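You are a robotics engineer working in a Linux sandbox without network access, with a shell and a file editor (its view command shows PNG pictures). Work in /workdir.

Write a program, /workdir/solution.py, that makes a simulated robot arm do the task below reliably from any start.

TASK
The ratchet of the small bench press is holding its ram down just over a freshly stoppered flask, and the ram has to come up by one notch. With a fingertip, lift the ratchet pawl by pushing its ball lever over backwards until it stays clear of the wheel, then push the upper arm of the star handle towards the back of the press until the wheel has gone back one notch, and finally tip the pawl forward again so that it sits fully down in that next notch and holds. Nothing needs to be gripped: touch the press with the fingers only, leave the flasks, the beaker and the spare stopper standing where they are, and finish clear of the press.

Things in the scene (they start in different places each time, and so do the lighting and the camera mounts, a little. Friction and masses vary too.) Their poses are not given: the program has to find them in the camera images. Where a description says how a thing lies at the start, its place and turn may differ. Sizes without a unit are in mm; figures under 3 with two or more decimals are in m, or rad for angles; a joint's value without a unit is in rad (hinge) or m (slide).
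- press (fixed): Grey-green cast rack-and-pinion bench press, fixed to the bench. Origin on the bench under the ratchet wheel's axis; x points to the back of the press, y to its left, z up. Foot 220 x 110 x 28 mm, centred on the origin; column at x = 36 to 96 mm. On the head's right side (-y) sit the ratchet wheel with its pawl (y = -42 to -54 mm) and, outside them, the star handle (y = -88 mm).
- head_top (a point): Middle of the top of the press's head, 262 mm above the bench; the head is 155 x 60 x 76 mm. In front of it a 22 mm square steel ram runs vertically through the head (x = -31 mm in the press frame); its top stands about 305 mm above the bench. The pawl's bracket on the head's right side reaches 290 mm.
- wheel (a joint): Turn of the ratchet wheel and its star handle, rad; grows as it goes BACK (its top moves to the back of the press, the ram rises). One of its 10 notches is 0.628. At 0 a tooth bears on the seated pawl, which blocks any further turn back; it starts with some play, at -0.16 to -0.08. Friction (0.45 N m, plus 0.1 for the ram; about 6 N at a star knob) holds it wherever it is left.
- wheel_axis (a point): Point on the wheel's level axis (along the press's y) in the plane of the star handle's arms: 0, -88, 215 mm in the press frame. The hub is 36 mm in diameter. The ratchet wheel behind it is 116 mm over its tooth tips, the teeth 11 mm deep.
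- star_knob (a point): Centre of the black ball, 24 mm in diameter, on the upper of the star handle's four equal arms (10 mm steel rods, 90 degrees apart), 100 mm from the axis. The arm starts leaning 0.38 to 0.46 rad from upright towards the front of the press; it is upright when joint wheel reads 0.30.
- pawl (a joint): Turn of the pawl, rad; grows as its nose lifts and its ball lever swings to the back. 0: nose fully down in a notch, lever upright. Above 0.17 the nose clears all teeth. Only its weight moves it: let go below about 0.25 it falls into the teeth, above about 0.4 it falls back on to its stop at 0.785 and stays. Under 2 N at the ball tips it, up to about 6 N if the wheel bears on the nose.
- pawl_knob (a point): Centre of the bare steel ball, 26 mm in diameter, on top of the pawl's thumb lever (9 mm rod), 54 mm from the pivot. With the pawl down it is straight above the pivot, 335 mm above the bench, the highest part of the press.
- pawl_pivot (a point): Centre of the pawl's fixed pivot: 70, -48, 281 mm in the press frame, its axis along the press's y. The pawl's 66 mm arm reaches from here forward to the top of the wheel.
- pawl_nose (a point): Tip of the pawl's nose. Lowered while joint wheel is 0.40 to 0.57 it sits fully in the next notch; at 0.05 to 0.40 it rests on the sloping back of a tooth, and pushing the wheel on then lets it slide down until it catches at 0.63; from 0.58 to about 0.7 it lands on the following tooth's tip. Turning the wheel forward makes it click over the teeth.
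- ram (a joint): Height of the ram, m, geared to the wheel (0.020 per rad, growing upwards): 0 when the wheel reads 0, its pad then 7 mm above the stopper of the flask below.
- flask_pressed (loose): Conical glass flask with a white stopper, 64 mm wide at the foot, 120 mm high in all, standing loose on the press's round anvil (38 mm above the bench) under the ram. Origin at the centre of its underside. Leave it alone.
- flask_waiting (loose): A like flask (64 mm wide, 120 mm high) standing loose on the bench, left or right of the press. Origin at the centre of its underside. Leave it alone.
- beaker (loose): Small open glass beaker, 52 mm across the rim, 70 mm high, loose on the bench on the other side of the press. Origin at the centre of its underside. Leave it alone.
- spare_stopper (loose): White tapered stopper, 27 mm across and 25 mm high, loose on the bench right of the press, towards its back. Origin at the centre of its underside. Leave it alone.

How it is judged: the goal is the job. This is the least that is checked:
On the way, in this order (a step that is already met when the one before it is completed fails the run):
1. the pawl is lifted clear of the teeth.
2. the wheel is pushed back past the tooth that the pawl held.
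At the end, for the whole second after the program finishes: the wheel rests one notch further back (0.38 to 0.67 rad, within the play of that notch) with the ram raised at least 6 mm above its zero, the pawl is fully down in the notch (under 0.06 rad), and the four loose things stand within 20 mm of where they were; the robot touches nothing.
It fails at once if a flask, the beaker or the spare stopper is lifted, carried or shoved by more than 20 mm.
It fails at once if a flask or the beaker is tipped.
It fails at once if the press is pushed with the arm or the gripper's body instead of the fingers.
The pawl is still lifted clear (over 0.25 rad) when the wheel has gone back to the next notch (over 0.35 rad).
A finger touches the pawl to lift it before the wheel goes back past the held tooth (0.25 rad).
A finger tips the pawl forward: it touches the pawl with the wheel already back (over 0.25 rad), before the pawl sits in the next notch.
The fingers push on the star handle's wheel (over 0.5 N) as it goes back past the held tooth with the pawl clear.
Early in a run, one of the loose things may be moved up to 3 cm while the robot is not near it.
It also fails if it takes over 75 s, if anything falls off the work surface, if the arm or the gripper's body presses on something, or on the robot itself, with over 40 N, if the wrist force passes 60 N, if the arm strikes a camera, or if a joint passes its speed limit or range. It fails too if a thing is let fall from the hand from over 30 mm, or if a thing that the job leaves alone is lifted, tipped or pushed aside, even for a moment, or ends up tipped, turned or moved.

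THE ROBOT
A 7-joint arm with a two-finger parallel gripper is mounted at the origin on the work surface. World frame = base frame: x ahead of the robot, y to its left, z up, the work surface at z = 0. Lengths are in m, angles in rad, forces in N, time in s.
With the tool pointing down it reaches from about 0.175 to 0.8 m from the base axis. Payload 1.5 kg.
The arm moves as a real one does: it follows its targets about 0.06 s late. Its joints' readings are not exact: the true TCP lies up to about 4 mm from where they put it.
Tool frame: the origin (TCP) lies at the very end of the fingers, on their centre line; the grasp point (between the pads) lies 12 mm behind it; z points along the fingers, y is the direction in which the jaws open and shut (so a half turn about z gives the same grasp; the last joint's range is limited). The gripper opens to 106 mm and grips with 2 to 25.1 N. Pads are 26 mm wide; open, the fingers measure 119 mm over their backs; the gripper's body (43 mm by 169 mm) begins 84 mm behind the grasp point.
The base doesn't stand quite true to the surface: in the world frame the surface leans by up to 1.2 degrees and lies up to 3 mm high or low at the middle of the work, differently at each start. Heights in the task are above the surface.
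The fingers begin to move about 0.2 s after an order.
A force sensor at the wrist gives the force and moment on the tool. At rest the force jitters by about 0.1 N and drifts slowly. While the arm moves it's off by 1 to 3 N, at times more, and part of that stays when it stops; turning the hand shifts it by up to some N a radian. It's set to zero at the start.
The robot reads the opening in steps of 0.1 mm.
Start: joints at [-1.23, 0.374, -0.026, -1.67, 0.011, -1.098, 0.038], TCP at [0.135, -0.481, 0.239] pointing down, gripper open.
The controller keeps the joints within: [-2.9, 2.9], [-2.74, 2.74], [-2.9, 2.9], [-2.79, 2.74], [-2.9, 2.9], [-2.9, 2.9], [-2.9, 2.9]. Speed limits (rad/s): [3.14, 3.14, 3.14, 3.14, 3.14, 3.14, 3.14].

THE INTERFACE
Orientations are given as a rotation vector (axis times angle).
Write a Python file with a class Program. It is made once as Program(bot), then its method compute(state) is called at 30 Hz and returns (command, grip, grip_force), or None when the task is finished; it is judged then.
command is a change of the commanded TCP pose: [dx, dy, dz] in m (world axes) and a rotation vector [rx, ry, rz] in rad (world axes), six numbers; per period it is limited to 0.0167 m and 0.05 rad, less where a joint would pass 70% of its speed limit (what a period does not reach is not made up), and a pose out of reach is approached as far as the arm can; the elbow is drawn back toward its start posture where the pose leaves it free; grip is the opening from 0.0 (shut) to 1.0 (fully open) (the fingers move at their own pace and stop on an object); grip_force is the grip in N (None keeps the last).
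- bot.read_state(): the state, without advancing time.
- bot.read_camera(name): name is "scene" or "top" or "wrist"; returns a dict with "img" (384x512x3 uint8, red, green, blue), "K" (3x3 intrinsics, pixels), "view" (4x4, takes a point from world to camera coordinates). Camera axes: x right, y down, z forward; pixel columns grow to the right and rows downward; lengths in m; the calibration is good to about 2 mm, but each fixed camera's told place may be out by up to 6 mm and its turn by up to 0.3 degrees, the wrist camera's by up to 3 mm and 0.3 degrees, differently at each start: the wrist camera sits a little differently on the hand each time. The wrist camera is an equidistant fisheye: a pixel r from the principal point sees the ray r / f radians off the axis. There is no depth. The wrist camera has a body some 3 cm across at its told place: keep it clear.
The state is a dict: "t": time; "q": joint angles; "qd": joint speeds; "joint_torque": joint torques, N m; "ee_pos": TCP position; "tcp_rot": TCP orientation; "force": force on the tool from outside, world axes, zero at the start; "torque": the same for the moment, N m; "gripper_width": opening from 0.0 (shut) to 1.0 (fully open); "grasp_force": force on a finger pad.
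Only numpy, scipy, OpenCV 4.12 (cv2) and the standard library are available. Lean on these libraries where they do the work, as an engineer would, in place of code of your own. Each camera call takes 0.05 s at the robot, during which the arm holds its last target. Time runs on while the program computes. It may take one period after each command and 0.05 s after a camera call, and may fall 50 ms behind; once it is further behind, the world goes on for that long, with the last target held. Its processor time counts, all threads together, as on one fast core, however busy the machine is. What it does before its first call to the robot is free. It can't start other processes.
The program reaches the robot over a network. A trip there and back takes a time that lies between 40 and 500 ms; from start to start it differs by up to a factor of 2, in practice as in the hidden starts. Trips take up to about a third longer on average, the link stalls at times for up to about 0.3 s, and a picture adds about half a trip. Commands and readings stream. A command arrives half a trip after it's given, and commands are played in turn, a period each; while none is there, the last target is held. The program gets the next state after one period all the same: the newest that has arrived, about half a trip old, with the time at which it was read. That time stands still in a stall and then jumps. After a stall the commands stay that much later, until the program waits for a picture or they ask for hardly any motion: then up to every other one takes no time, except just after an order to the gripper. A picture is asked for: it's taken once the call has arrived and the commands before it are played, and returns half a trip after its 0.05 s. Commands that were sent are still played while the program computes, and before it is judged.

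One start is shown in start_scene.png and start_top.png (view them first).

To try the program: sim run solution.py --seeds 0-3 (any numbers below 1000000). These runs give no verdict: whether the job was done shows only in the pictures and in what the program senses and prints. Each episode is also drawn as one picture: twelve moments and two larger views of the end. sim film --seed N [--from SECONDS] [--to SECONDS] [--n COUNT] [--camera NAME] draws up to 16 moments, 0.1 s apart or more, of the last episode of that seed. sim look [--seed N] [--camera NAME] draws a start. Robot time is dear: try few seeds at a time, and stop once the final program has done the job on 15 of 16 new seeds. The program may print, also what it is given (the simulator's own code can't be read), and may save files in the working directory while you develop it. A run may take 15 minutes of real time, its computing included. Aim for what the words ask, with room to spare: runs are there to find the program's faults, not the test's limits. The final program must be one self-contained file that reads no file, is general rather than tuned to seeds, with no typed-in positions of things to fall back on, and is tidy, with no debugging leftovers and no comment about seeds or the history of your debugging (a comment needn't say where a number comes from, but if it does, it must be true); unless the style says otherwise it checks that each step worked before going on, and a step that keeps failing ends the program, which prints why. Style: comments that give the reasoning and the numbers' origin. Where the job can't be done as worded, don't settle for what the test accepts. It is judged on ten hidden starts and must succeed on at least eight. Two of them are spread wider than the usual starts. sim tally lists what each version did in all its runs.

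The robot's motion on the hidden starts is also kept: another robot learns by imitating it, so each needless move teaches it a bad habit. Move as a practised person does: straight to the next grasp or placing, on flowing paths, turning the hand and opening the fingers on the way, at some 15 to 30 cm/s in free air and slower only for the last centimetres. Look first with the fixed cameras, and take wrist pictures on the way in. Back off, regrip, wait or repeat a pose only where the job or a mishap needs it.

View /workdir/start_scene.png

View /workdir/start_top.png

```bash
cd /workdir; ls -la; sim --help; sim run --help; sim look --help; sim film --help; nproc; python3 -c "import matplotlib"
```

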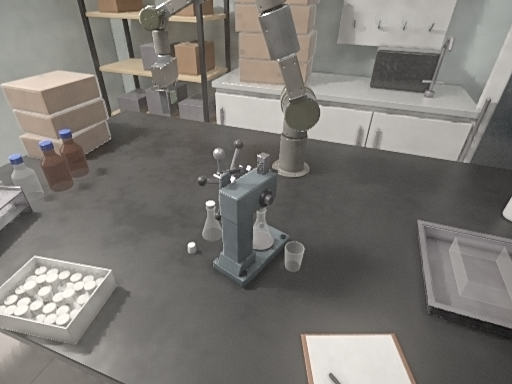

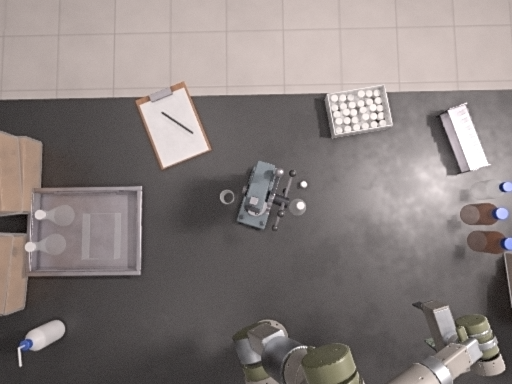

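```text
total 520
drwxr-xr-x  3 agent agent   4096 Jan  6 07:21 .
drwxr-xr-x 23 root  root    4096 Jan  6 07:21 ..
drwxr-xr-x  2 agent agent   4096 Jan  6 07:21 pics
-rw-r--r--  1 agent agent 261353 Jan  1  1970 start_scene.png
-rw-r--r--  1 agent agent 254498 Jan  1  1970 start_top.png
usage: sim [-h] {run,look,film,tally} ...

positional arguments:
  {run,look,film,tally}

options:
  -h, --help            show this help message and exit
usage: sim run [-h] [--seeds SEEDS] [--film] program

positional arguments:
  program

options:
  -h, --help     show this help message and exit
  --seeds SEEDS
  --film
usage: sim look [-h] [--seed SEED] [--camera CAMERA]

options:
  -h, --help       show this help message and exit
  --seed SEED
  --camera CAMERA
usage: sim film [-h] [--seed SEED] [--from START] [--to STOP] [--n N]
                [--camera CAMERA]

options:
  -h, --help       show this help message and exit
  --seed SEED
  --from START
  --to STOP
  --n N
  --camera CAMERA
4
Traceback (most recent call last):
  File "<string>", line 1, in <module>
    import matplotlib
ModuleNotFoundError: No module named 'matplotlib'
```

```bash
cd /workdir; for s in 0 1 2 3; do sim look --seed $s; done; sim look --seed 0 --camera wrist; ls pics; python3 -c "
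import cv2;print(cv2.__version__)
a=cv2.imread('start_scene.png')[120:300,170:330];b=cv2.imread('start_top.png')[130:265,200:320]
import numpy as np
cv2.imwrite('z.png',np.hstack([cv2.resize(a,(800,900),interpolation=cv2.INTER_CUBIC),cv2.resize(b,(800,900),interpolation=cv2.INTER_CUBIC)]))"
```

View /workdir/z.png

```text
picture: /workdir/pics/look_1.png
picture: /workdir/pics/look_2.png
picture: /workdir/pics/look_3.png
picture: /workdir/pics/look_4.png
picture: /workdir/pics/look_5.png
look_1.png
look_2.png
look_3.png
look_4.png
look_5.png
4.12.0
```

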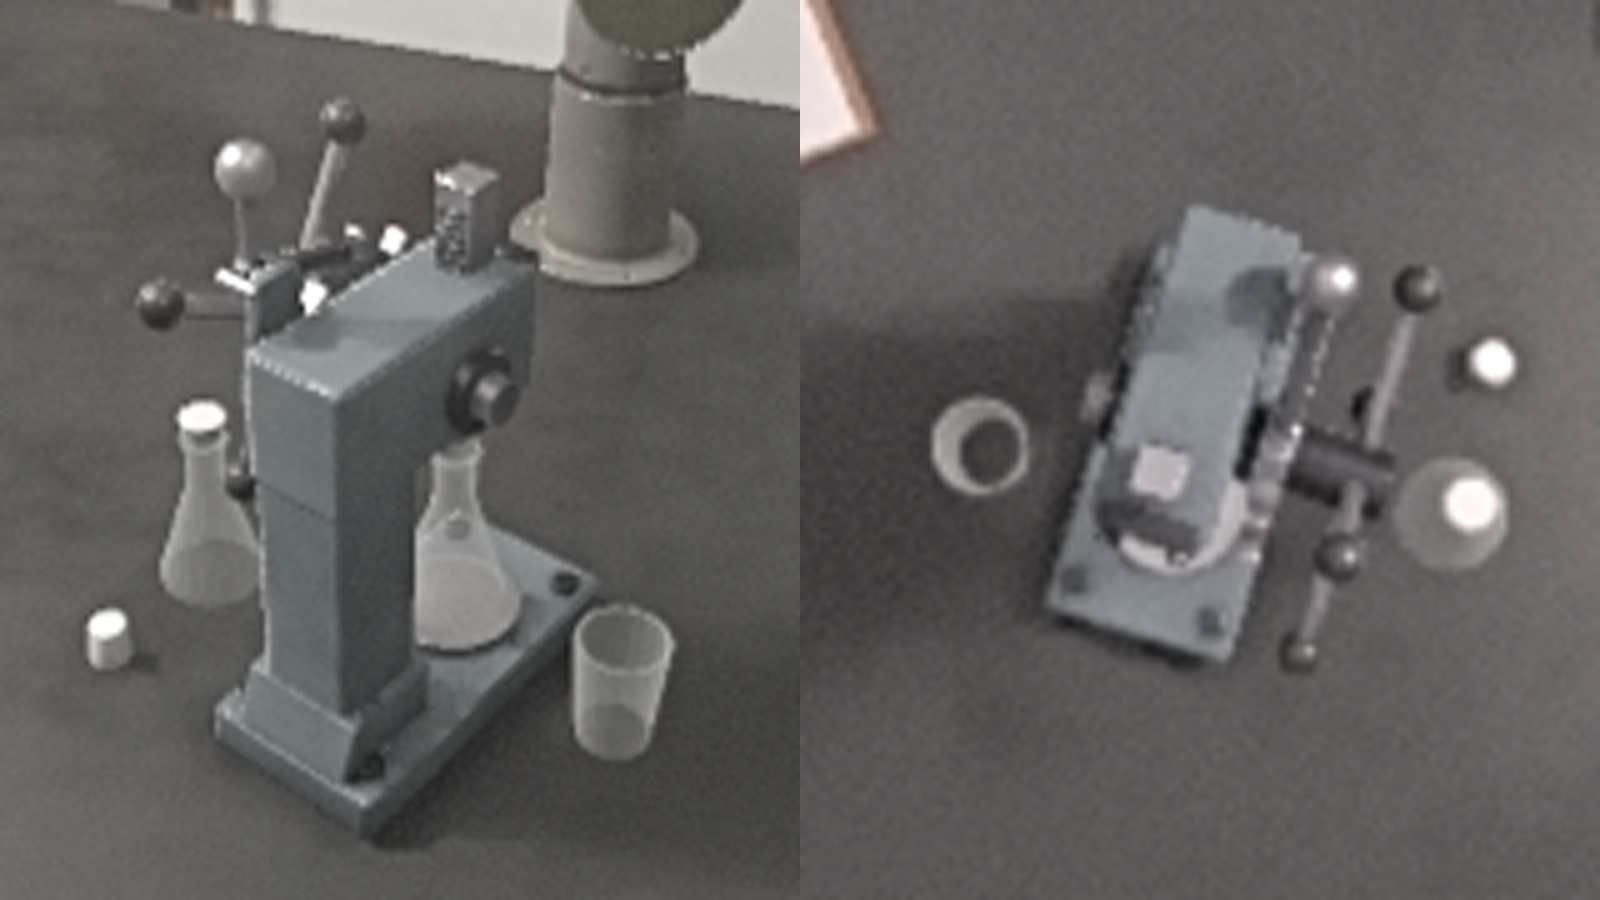

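```bash
cd /workdir; python3 -c "
import cv2,numpy as np
ims=[cv2.imread(f'pics/look_{i}.png') for i in range(1,6)]
print([i.shape for i in ims])
cv2.imwrite('z.png',np.vstack(ims[:4]))"
```

View /workdir/z.png

View /workdir/pics/look_5.png

```text
[(384, 512, 3), (384, 512, 3), (384, 512, 3), (384, 512, 3), (384, 512, 3)]
```

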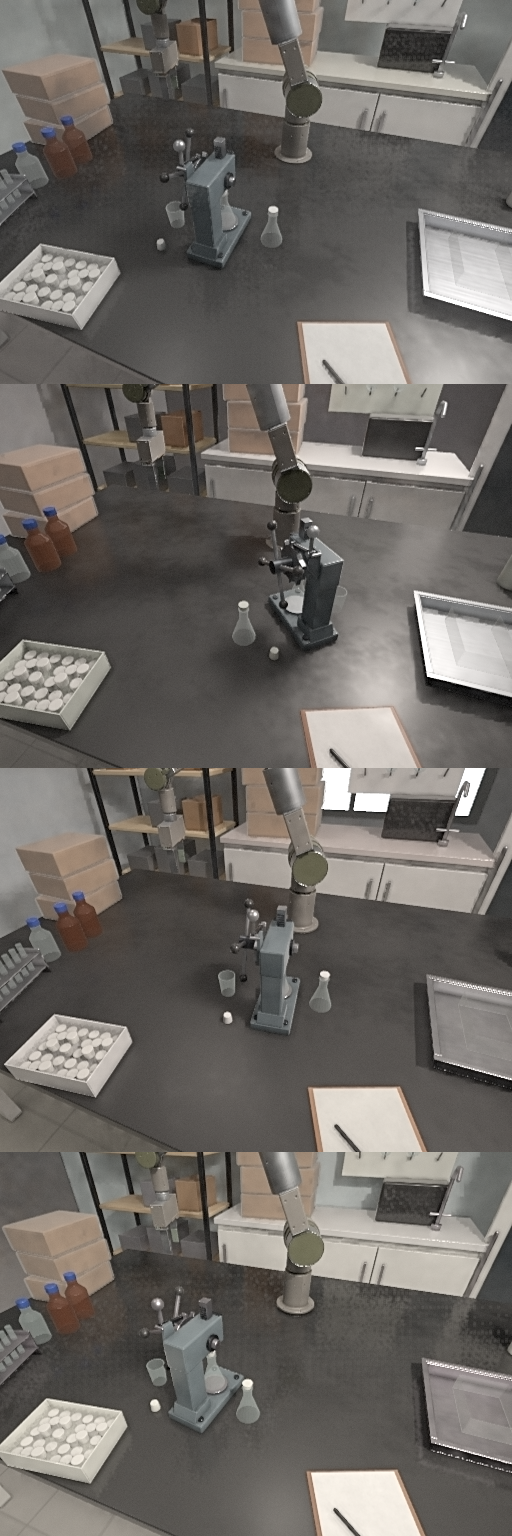

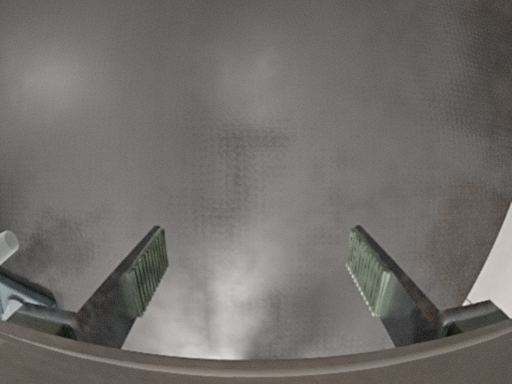

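```bash
cd /workdir; mkdir -p data; cat > grab.py <<'E'
import numpy as np, pickle, time, os
class Program:
    def __init__(s,bot):
        s.bot=bot
    def compute(s,st):
        d={'st':st}
        for n in ('top','scene','wrist'):
            d[n]=s.bot.read_camera(n); print(n,s.bot.read_state()['t'])
        k=len(os.listdir('data'))
        pickle.dump(d,open(f'data/g_{k}_{int(time.time()*1000)%100000}.pkl','wb'))
        if k==0:
            np.set_printoptions(precision=4,suppress=True)
            print(st)
            for n in ('top','scene','wrist'): print(n,d[n]['K'],np.linalg.inv(d[n]['view']),d[n].keys())
        return None
E
sim run grab.py --seeds 0-7; ls data
```

```text
seed 0: ran (1.82 s)
  peaks (forces smoothed over 0.04 s; joint_speed as a share of its limit): {'wrist_N': 0.08, 'joint_speed': 0.0}
  printed:
    top 0.1333
    scene 0.2667
    wrist 0.4833
seed 1: ran (1.67 s)
  peaks (forces smoothed over 0.04 s; joint_speed as a share of its limit): {'wrist_N': 0.09, 'joint_speed': 0.0}
  printed:
    top 0.1083
    scene 0.2167
    wrist 0.35
    {'t': 0.0, 'q': array([-1.2298,  0.3738, -0.0255, -1.6697,  0.0126, -1.0985,  0.0378]), 'qd': array([-0.0041, -0.0003,  0.0022,  0.0024,  0.0012,  0.0031,  0.0013]), 'joint_torque': array([  0.3213, -25.6622,  -1.3791,  10.6233,  -0.603 ,   0.0836,
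             0.0253]), 'ee_pos': array([ 0.136 , -0.4811,  0.2384]), 'tcp_rot': array([-2.5023,  1.8965, -0.0014]), 'force': array([0., 0., 0.]), 'torque': array([ 0.0024, -0.0056,  0.0016]), 'grasp_force': 0.0, 'gripper_width': 0.999962257029628}
    top [[349.3917   0.     259.5101]
     [  0.     349.3917 192.59  ]
     [  0.       0.       1.    ]] [[-0.0201 -0.9963  0.0835  0.4535]
     [-0.9998  0.0202 -0.0004  0.0236]
     [-0.0013 -0.0835 -0.9965  1.362 ]
     [ 0.      0.      0.      1.    ]] dict_keys(['img', 'K', 'view'])
    scene [[304.1485   0.     251.6297]
     [  0.     304.1485 192.209 ]
     [  0.       0.       1.    ]] [[-0.313   0.5452 -0.7777  1.1229]
     [ 0.9497  0.1899 -0.249   0.2185]
     [ 0.0119 -0.8165 -0.5772  0.6205]
     [ 0.      0.      0.      1.    ]] dict_keys(['img', 'K', 'view'])
    wrist [[297.3186   0.     256.6811]
     [  0.     297.3186 192.1111]
     [  0.       0.       1.    ]] [[-0.9627 -0.2609 -0.0722  0.1557]
     [-0.2707  0.9262  0.2623 -0.5522]
     [-0.0015  0.272  -0.9623  0.3925]
     [ 0.      0.      0.      1.    ]] dict_keys(['img', 'K', 'view'])
seed 2: ran (1.72 s)
  peaks (forces smoothed over 0.04 s; joint_speed as a share of its limit): {'wrist_N': 0.21, 'joint_speed': 0.0}
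  printed:
    top 0.1083
    scene 0.2583
    wrist 0.3917
seed 3: ran (1.66 s)
  peaks (forces smoothed over 0.04 s; joint_speed as a share of its limit): {'wrist_N': 0.2, 'joint_speed': 0.0}
  printed:
    top 0.1
    scene 0.2083
    wrist 0.3417
seed 4: ran (1.77 s)
  peaks (forces smoothed over 0.04 s; joint_speed as a share of its limit): {'wrist_N': 0.08, 'joint_speed': 0.0}
  printed:
    top 0.1167
    scene 0.2833
    wrist 0.4417
seed 5: ran (1.71 s)
  peaks (forces smoothed over 0.04 s; joint_speed as a share of its limit): {'wrist_N': 0.09, 'joint_speed': 0.0}
  printed:
    top 0.1083
    scene 0.2417
    wrist 0.3833
seed 6: ran (1.68 s)
  peaks (forces smoothed over 0.04 s; joint_speed as a share of its limit): {'wrist_N': 0.08, 'joint_speed': 0.0}
  printed:
    top 0.1
    scene 0.2333
    wrist 0.3583
seed 7: ran (1.74 s)
  peaks (forces smoothed over 0.04 s; joint_speed as a share of its limit): {'wrist_N': 0.18, 'joint_speed': 0.0}
  printed:
    top 0.1083
    scene 0.25
    wrist 0.4167
8 run
g_0_11489.pkl
g_1_11537.pkl
g_2_11546.pkl
g_3_11693.pkl
g_4_15554.pkl
g_5_15639.pkl
g_6_15666.pkl
g_7_15726.pkl
```

```bash
cd /workdir; cat > v.py <<'E'
import pickle,glob,cv2,numpy as np
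from scipy.spatial.transform import Rotation as R
np.set_printoptions(precision=4,suppress=True)
ds=[pickle.load(open(f,'rb')) for f in sorted(glob.glob('data/g_*'))]
t=[];s=[]
for d in ds:
    T=np.eye(4);T[:3,:3]=R.from_rotvec(d['st']['tcp_rot']).as_matrix();T[:3,3]=d['st']['ee_pos']
    print((np.linalg.inv(T)@np.linalg.inv(d['wrist']['view']))[:3], d['wrist']['K'][0,0])
    t.append(cv2.resize(d['top']['img'][100:280,180:360,::-1],None,fx=2.5,fy=2.5,interpolation=cv2.INTER_CUBIC))
    s.append(cv2.resize(d['scene']['img'][110:290,150:330,::-1],None,fx=2.5,fy=2.5,interpolation=cv2.INTER_CUBIC))
print(T)
cv2.imwrite('z.png',np.vstack([np.hstack(t[:4]),np.hstack(t[4:8]),np.hstack(s[:4]),np.hstack(s[4:8])]))
E
python3 v.py
```

View /workdir/z.png

```text
[[ 0.0004 -0.9624 -0.2717  0.0737]
 [ 1.      0.0003  0.0005 -0.    ]
 [-0.0004 -0.2717  0.9624 -0.1541]] 297.3186396354542
[[ 0.0003 -0.9624 -0.2718  0.0737]
 [ 1.      0.0001  0.0005  0.0001]
 [-0.0005 -0.2718  0.9624 -0.1541]] 297.3186396354542
[[ 0.0003 -0.9623 -0.2718  0.0737]
 [ 1.      0.0002  0.0006  0.    ]
 [-0.0005 -0.2718  0.9623 -0.1541]] 297.3186396354542
[[ 0.0003 -0.9623 -0.2718  0.0737]
 [ 1.      0.0002  0.0005  0.    ]
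 [-0.0005 -0.2718  0.9623 -0.1541]] 297.3186396354542
[[ 0.0004 -0.9624 -0.2718  0.0737]
 [ 1.      0.0003  0.0005 -0.    ]
 [-0.0004 -0.2718  0.9624 -0.1541]] 297.3186396354542
[[ 0.0004 -0.9624 -0.2717  0.0737]
 [ 1.      0.0003  0.0005 -0.    ]
 [-0.0004 -0.2717  0.9624 -0.1541]] 297.3186396354542
[[ 0.0003 -0.9624 -0.2718  0.0737]
 [ 1.      0.0002  0.0005  0.    ]
 [-0.0005 -0.2718  0.9624 -0.1541]] 297.3186396354542
[[ 0.0003 -0.9623 -0.2719  0.0737]
 [ 1.      0.0002  0.0005  0.    ]
 [-0.0005 -0.2719  0.9623 -0.1541]] 297.3186396354542
[[ 0.2709 -0.9626 -0.0024  0.1352]
 [-0.9625 -0.2709  0.014  -0.4774]
 [-0.0141 -0.0015 -0.9999  0.2327]
 [ 0.      0.      0.      1.    ]]
```

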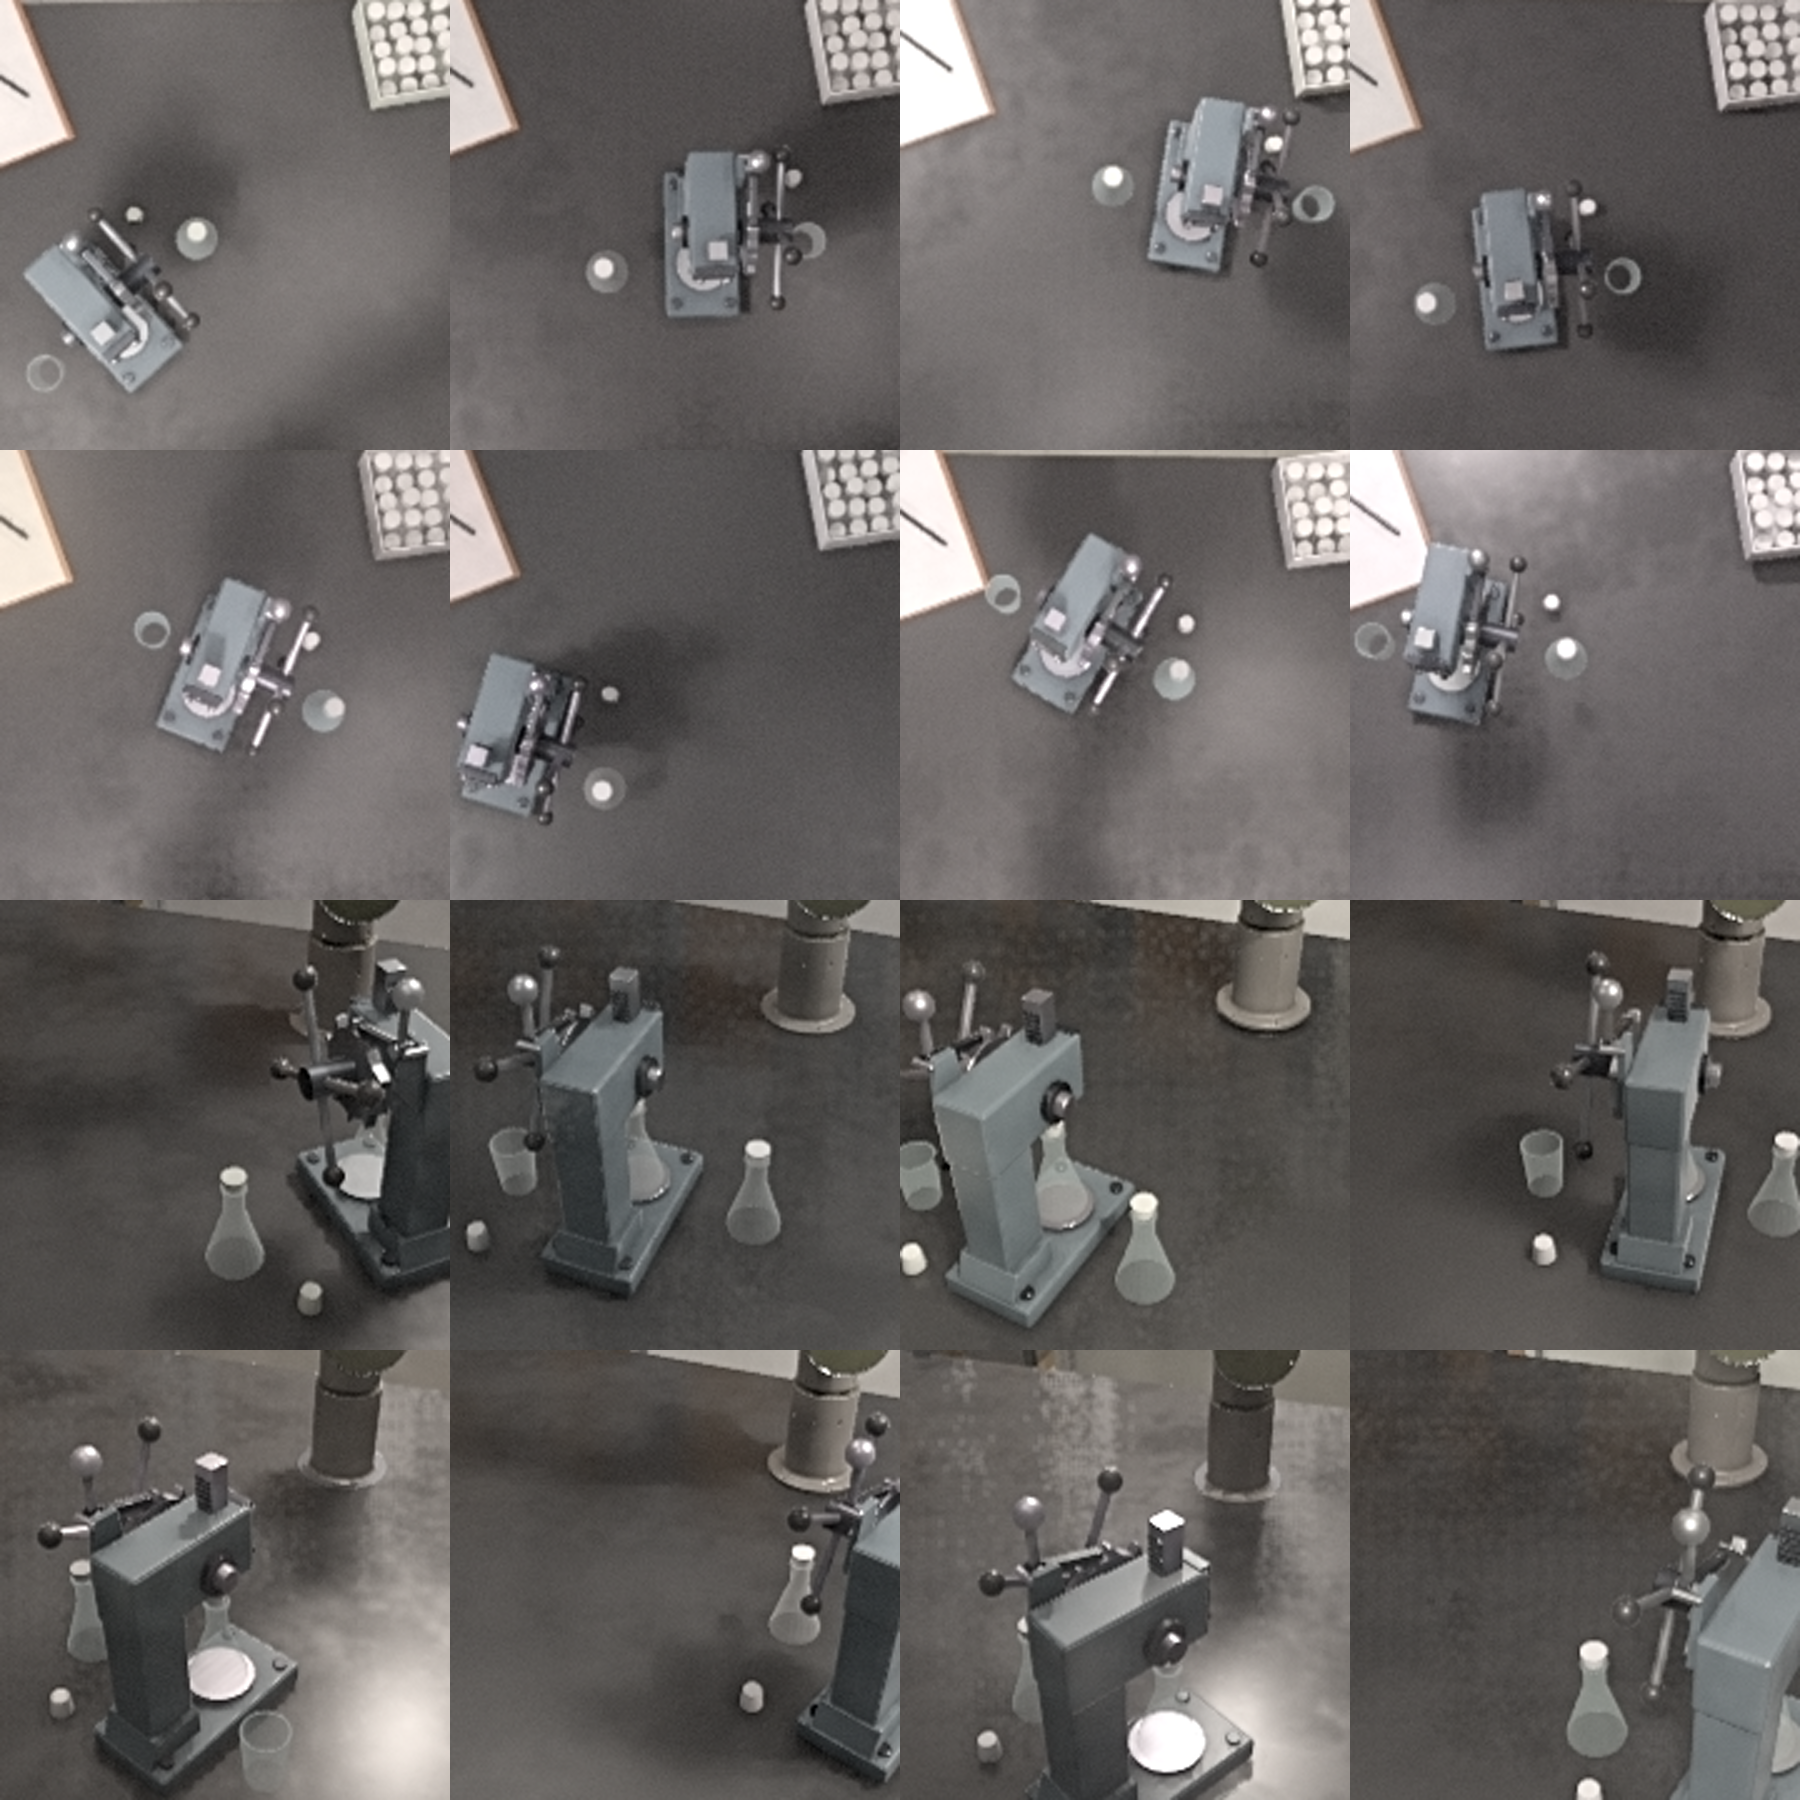

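```bash
cd /workdir; cat > v.py <<'E'
import pickle,glob,cv2,numpy as np
ds=[pickle.load(open(f,'rb')) for f in sorted(glob.glob('data/g_*'))]
def teal(img):
    f=cv2.GaussianBlur(img.astype(np.float32),(0,0),0.8)
    l=np.log(f+8)
    l-=np.median(l[::4,::4].reshape(-1,3)-l[::4,::4].reshape(-1,3).mean(1,keepdims=True),0)
    return np.minimum(l[...,1],l[...,2])-l[...,0]
t=[np.clip(teal(d['top']['img'])*1000,0,255).astype(np.uint8) for d in ds]
s=[np.clip(teal(d['scene']['img'])*1000,0,255).astype(np.uint8) for d in ds]
cv2.imwrite('z.png',np.vstack([np.hstack(t[:4]),np.hstack(t[4:8]),np.hstack(s[:4]),np.hstack(s[4:8])]))
E
python3 v.py
```

View /workdir/z.png

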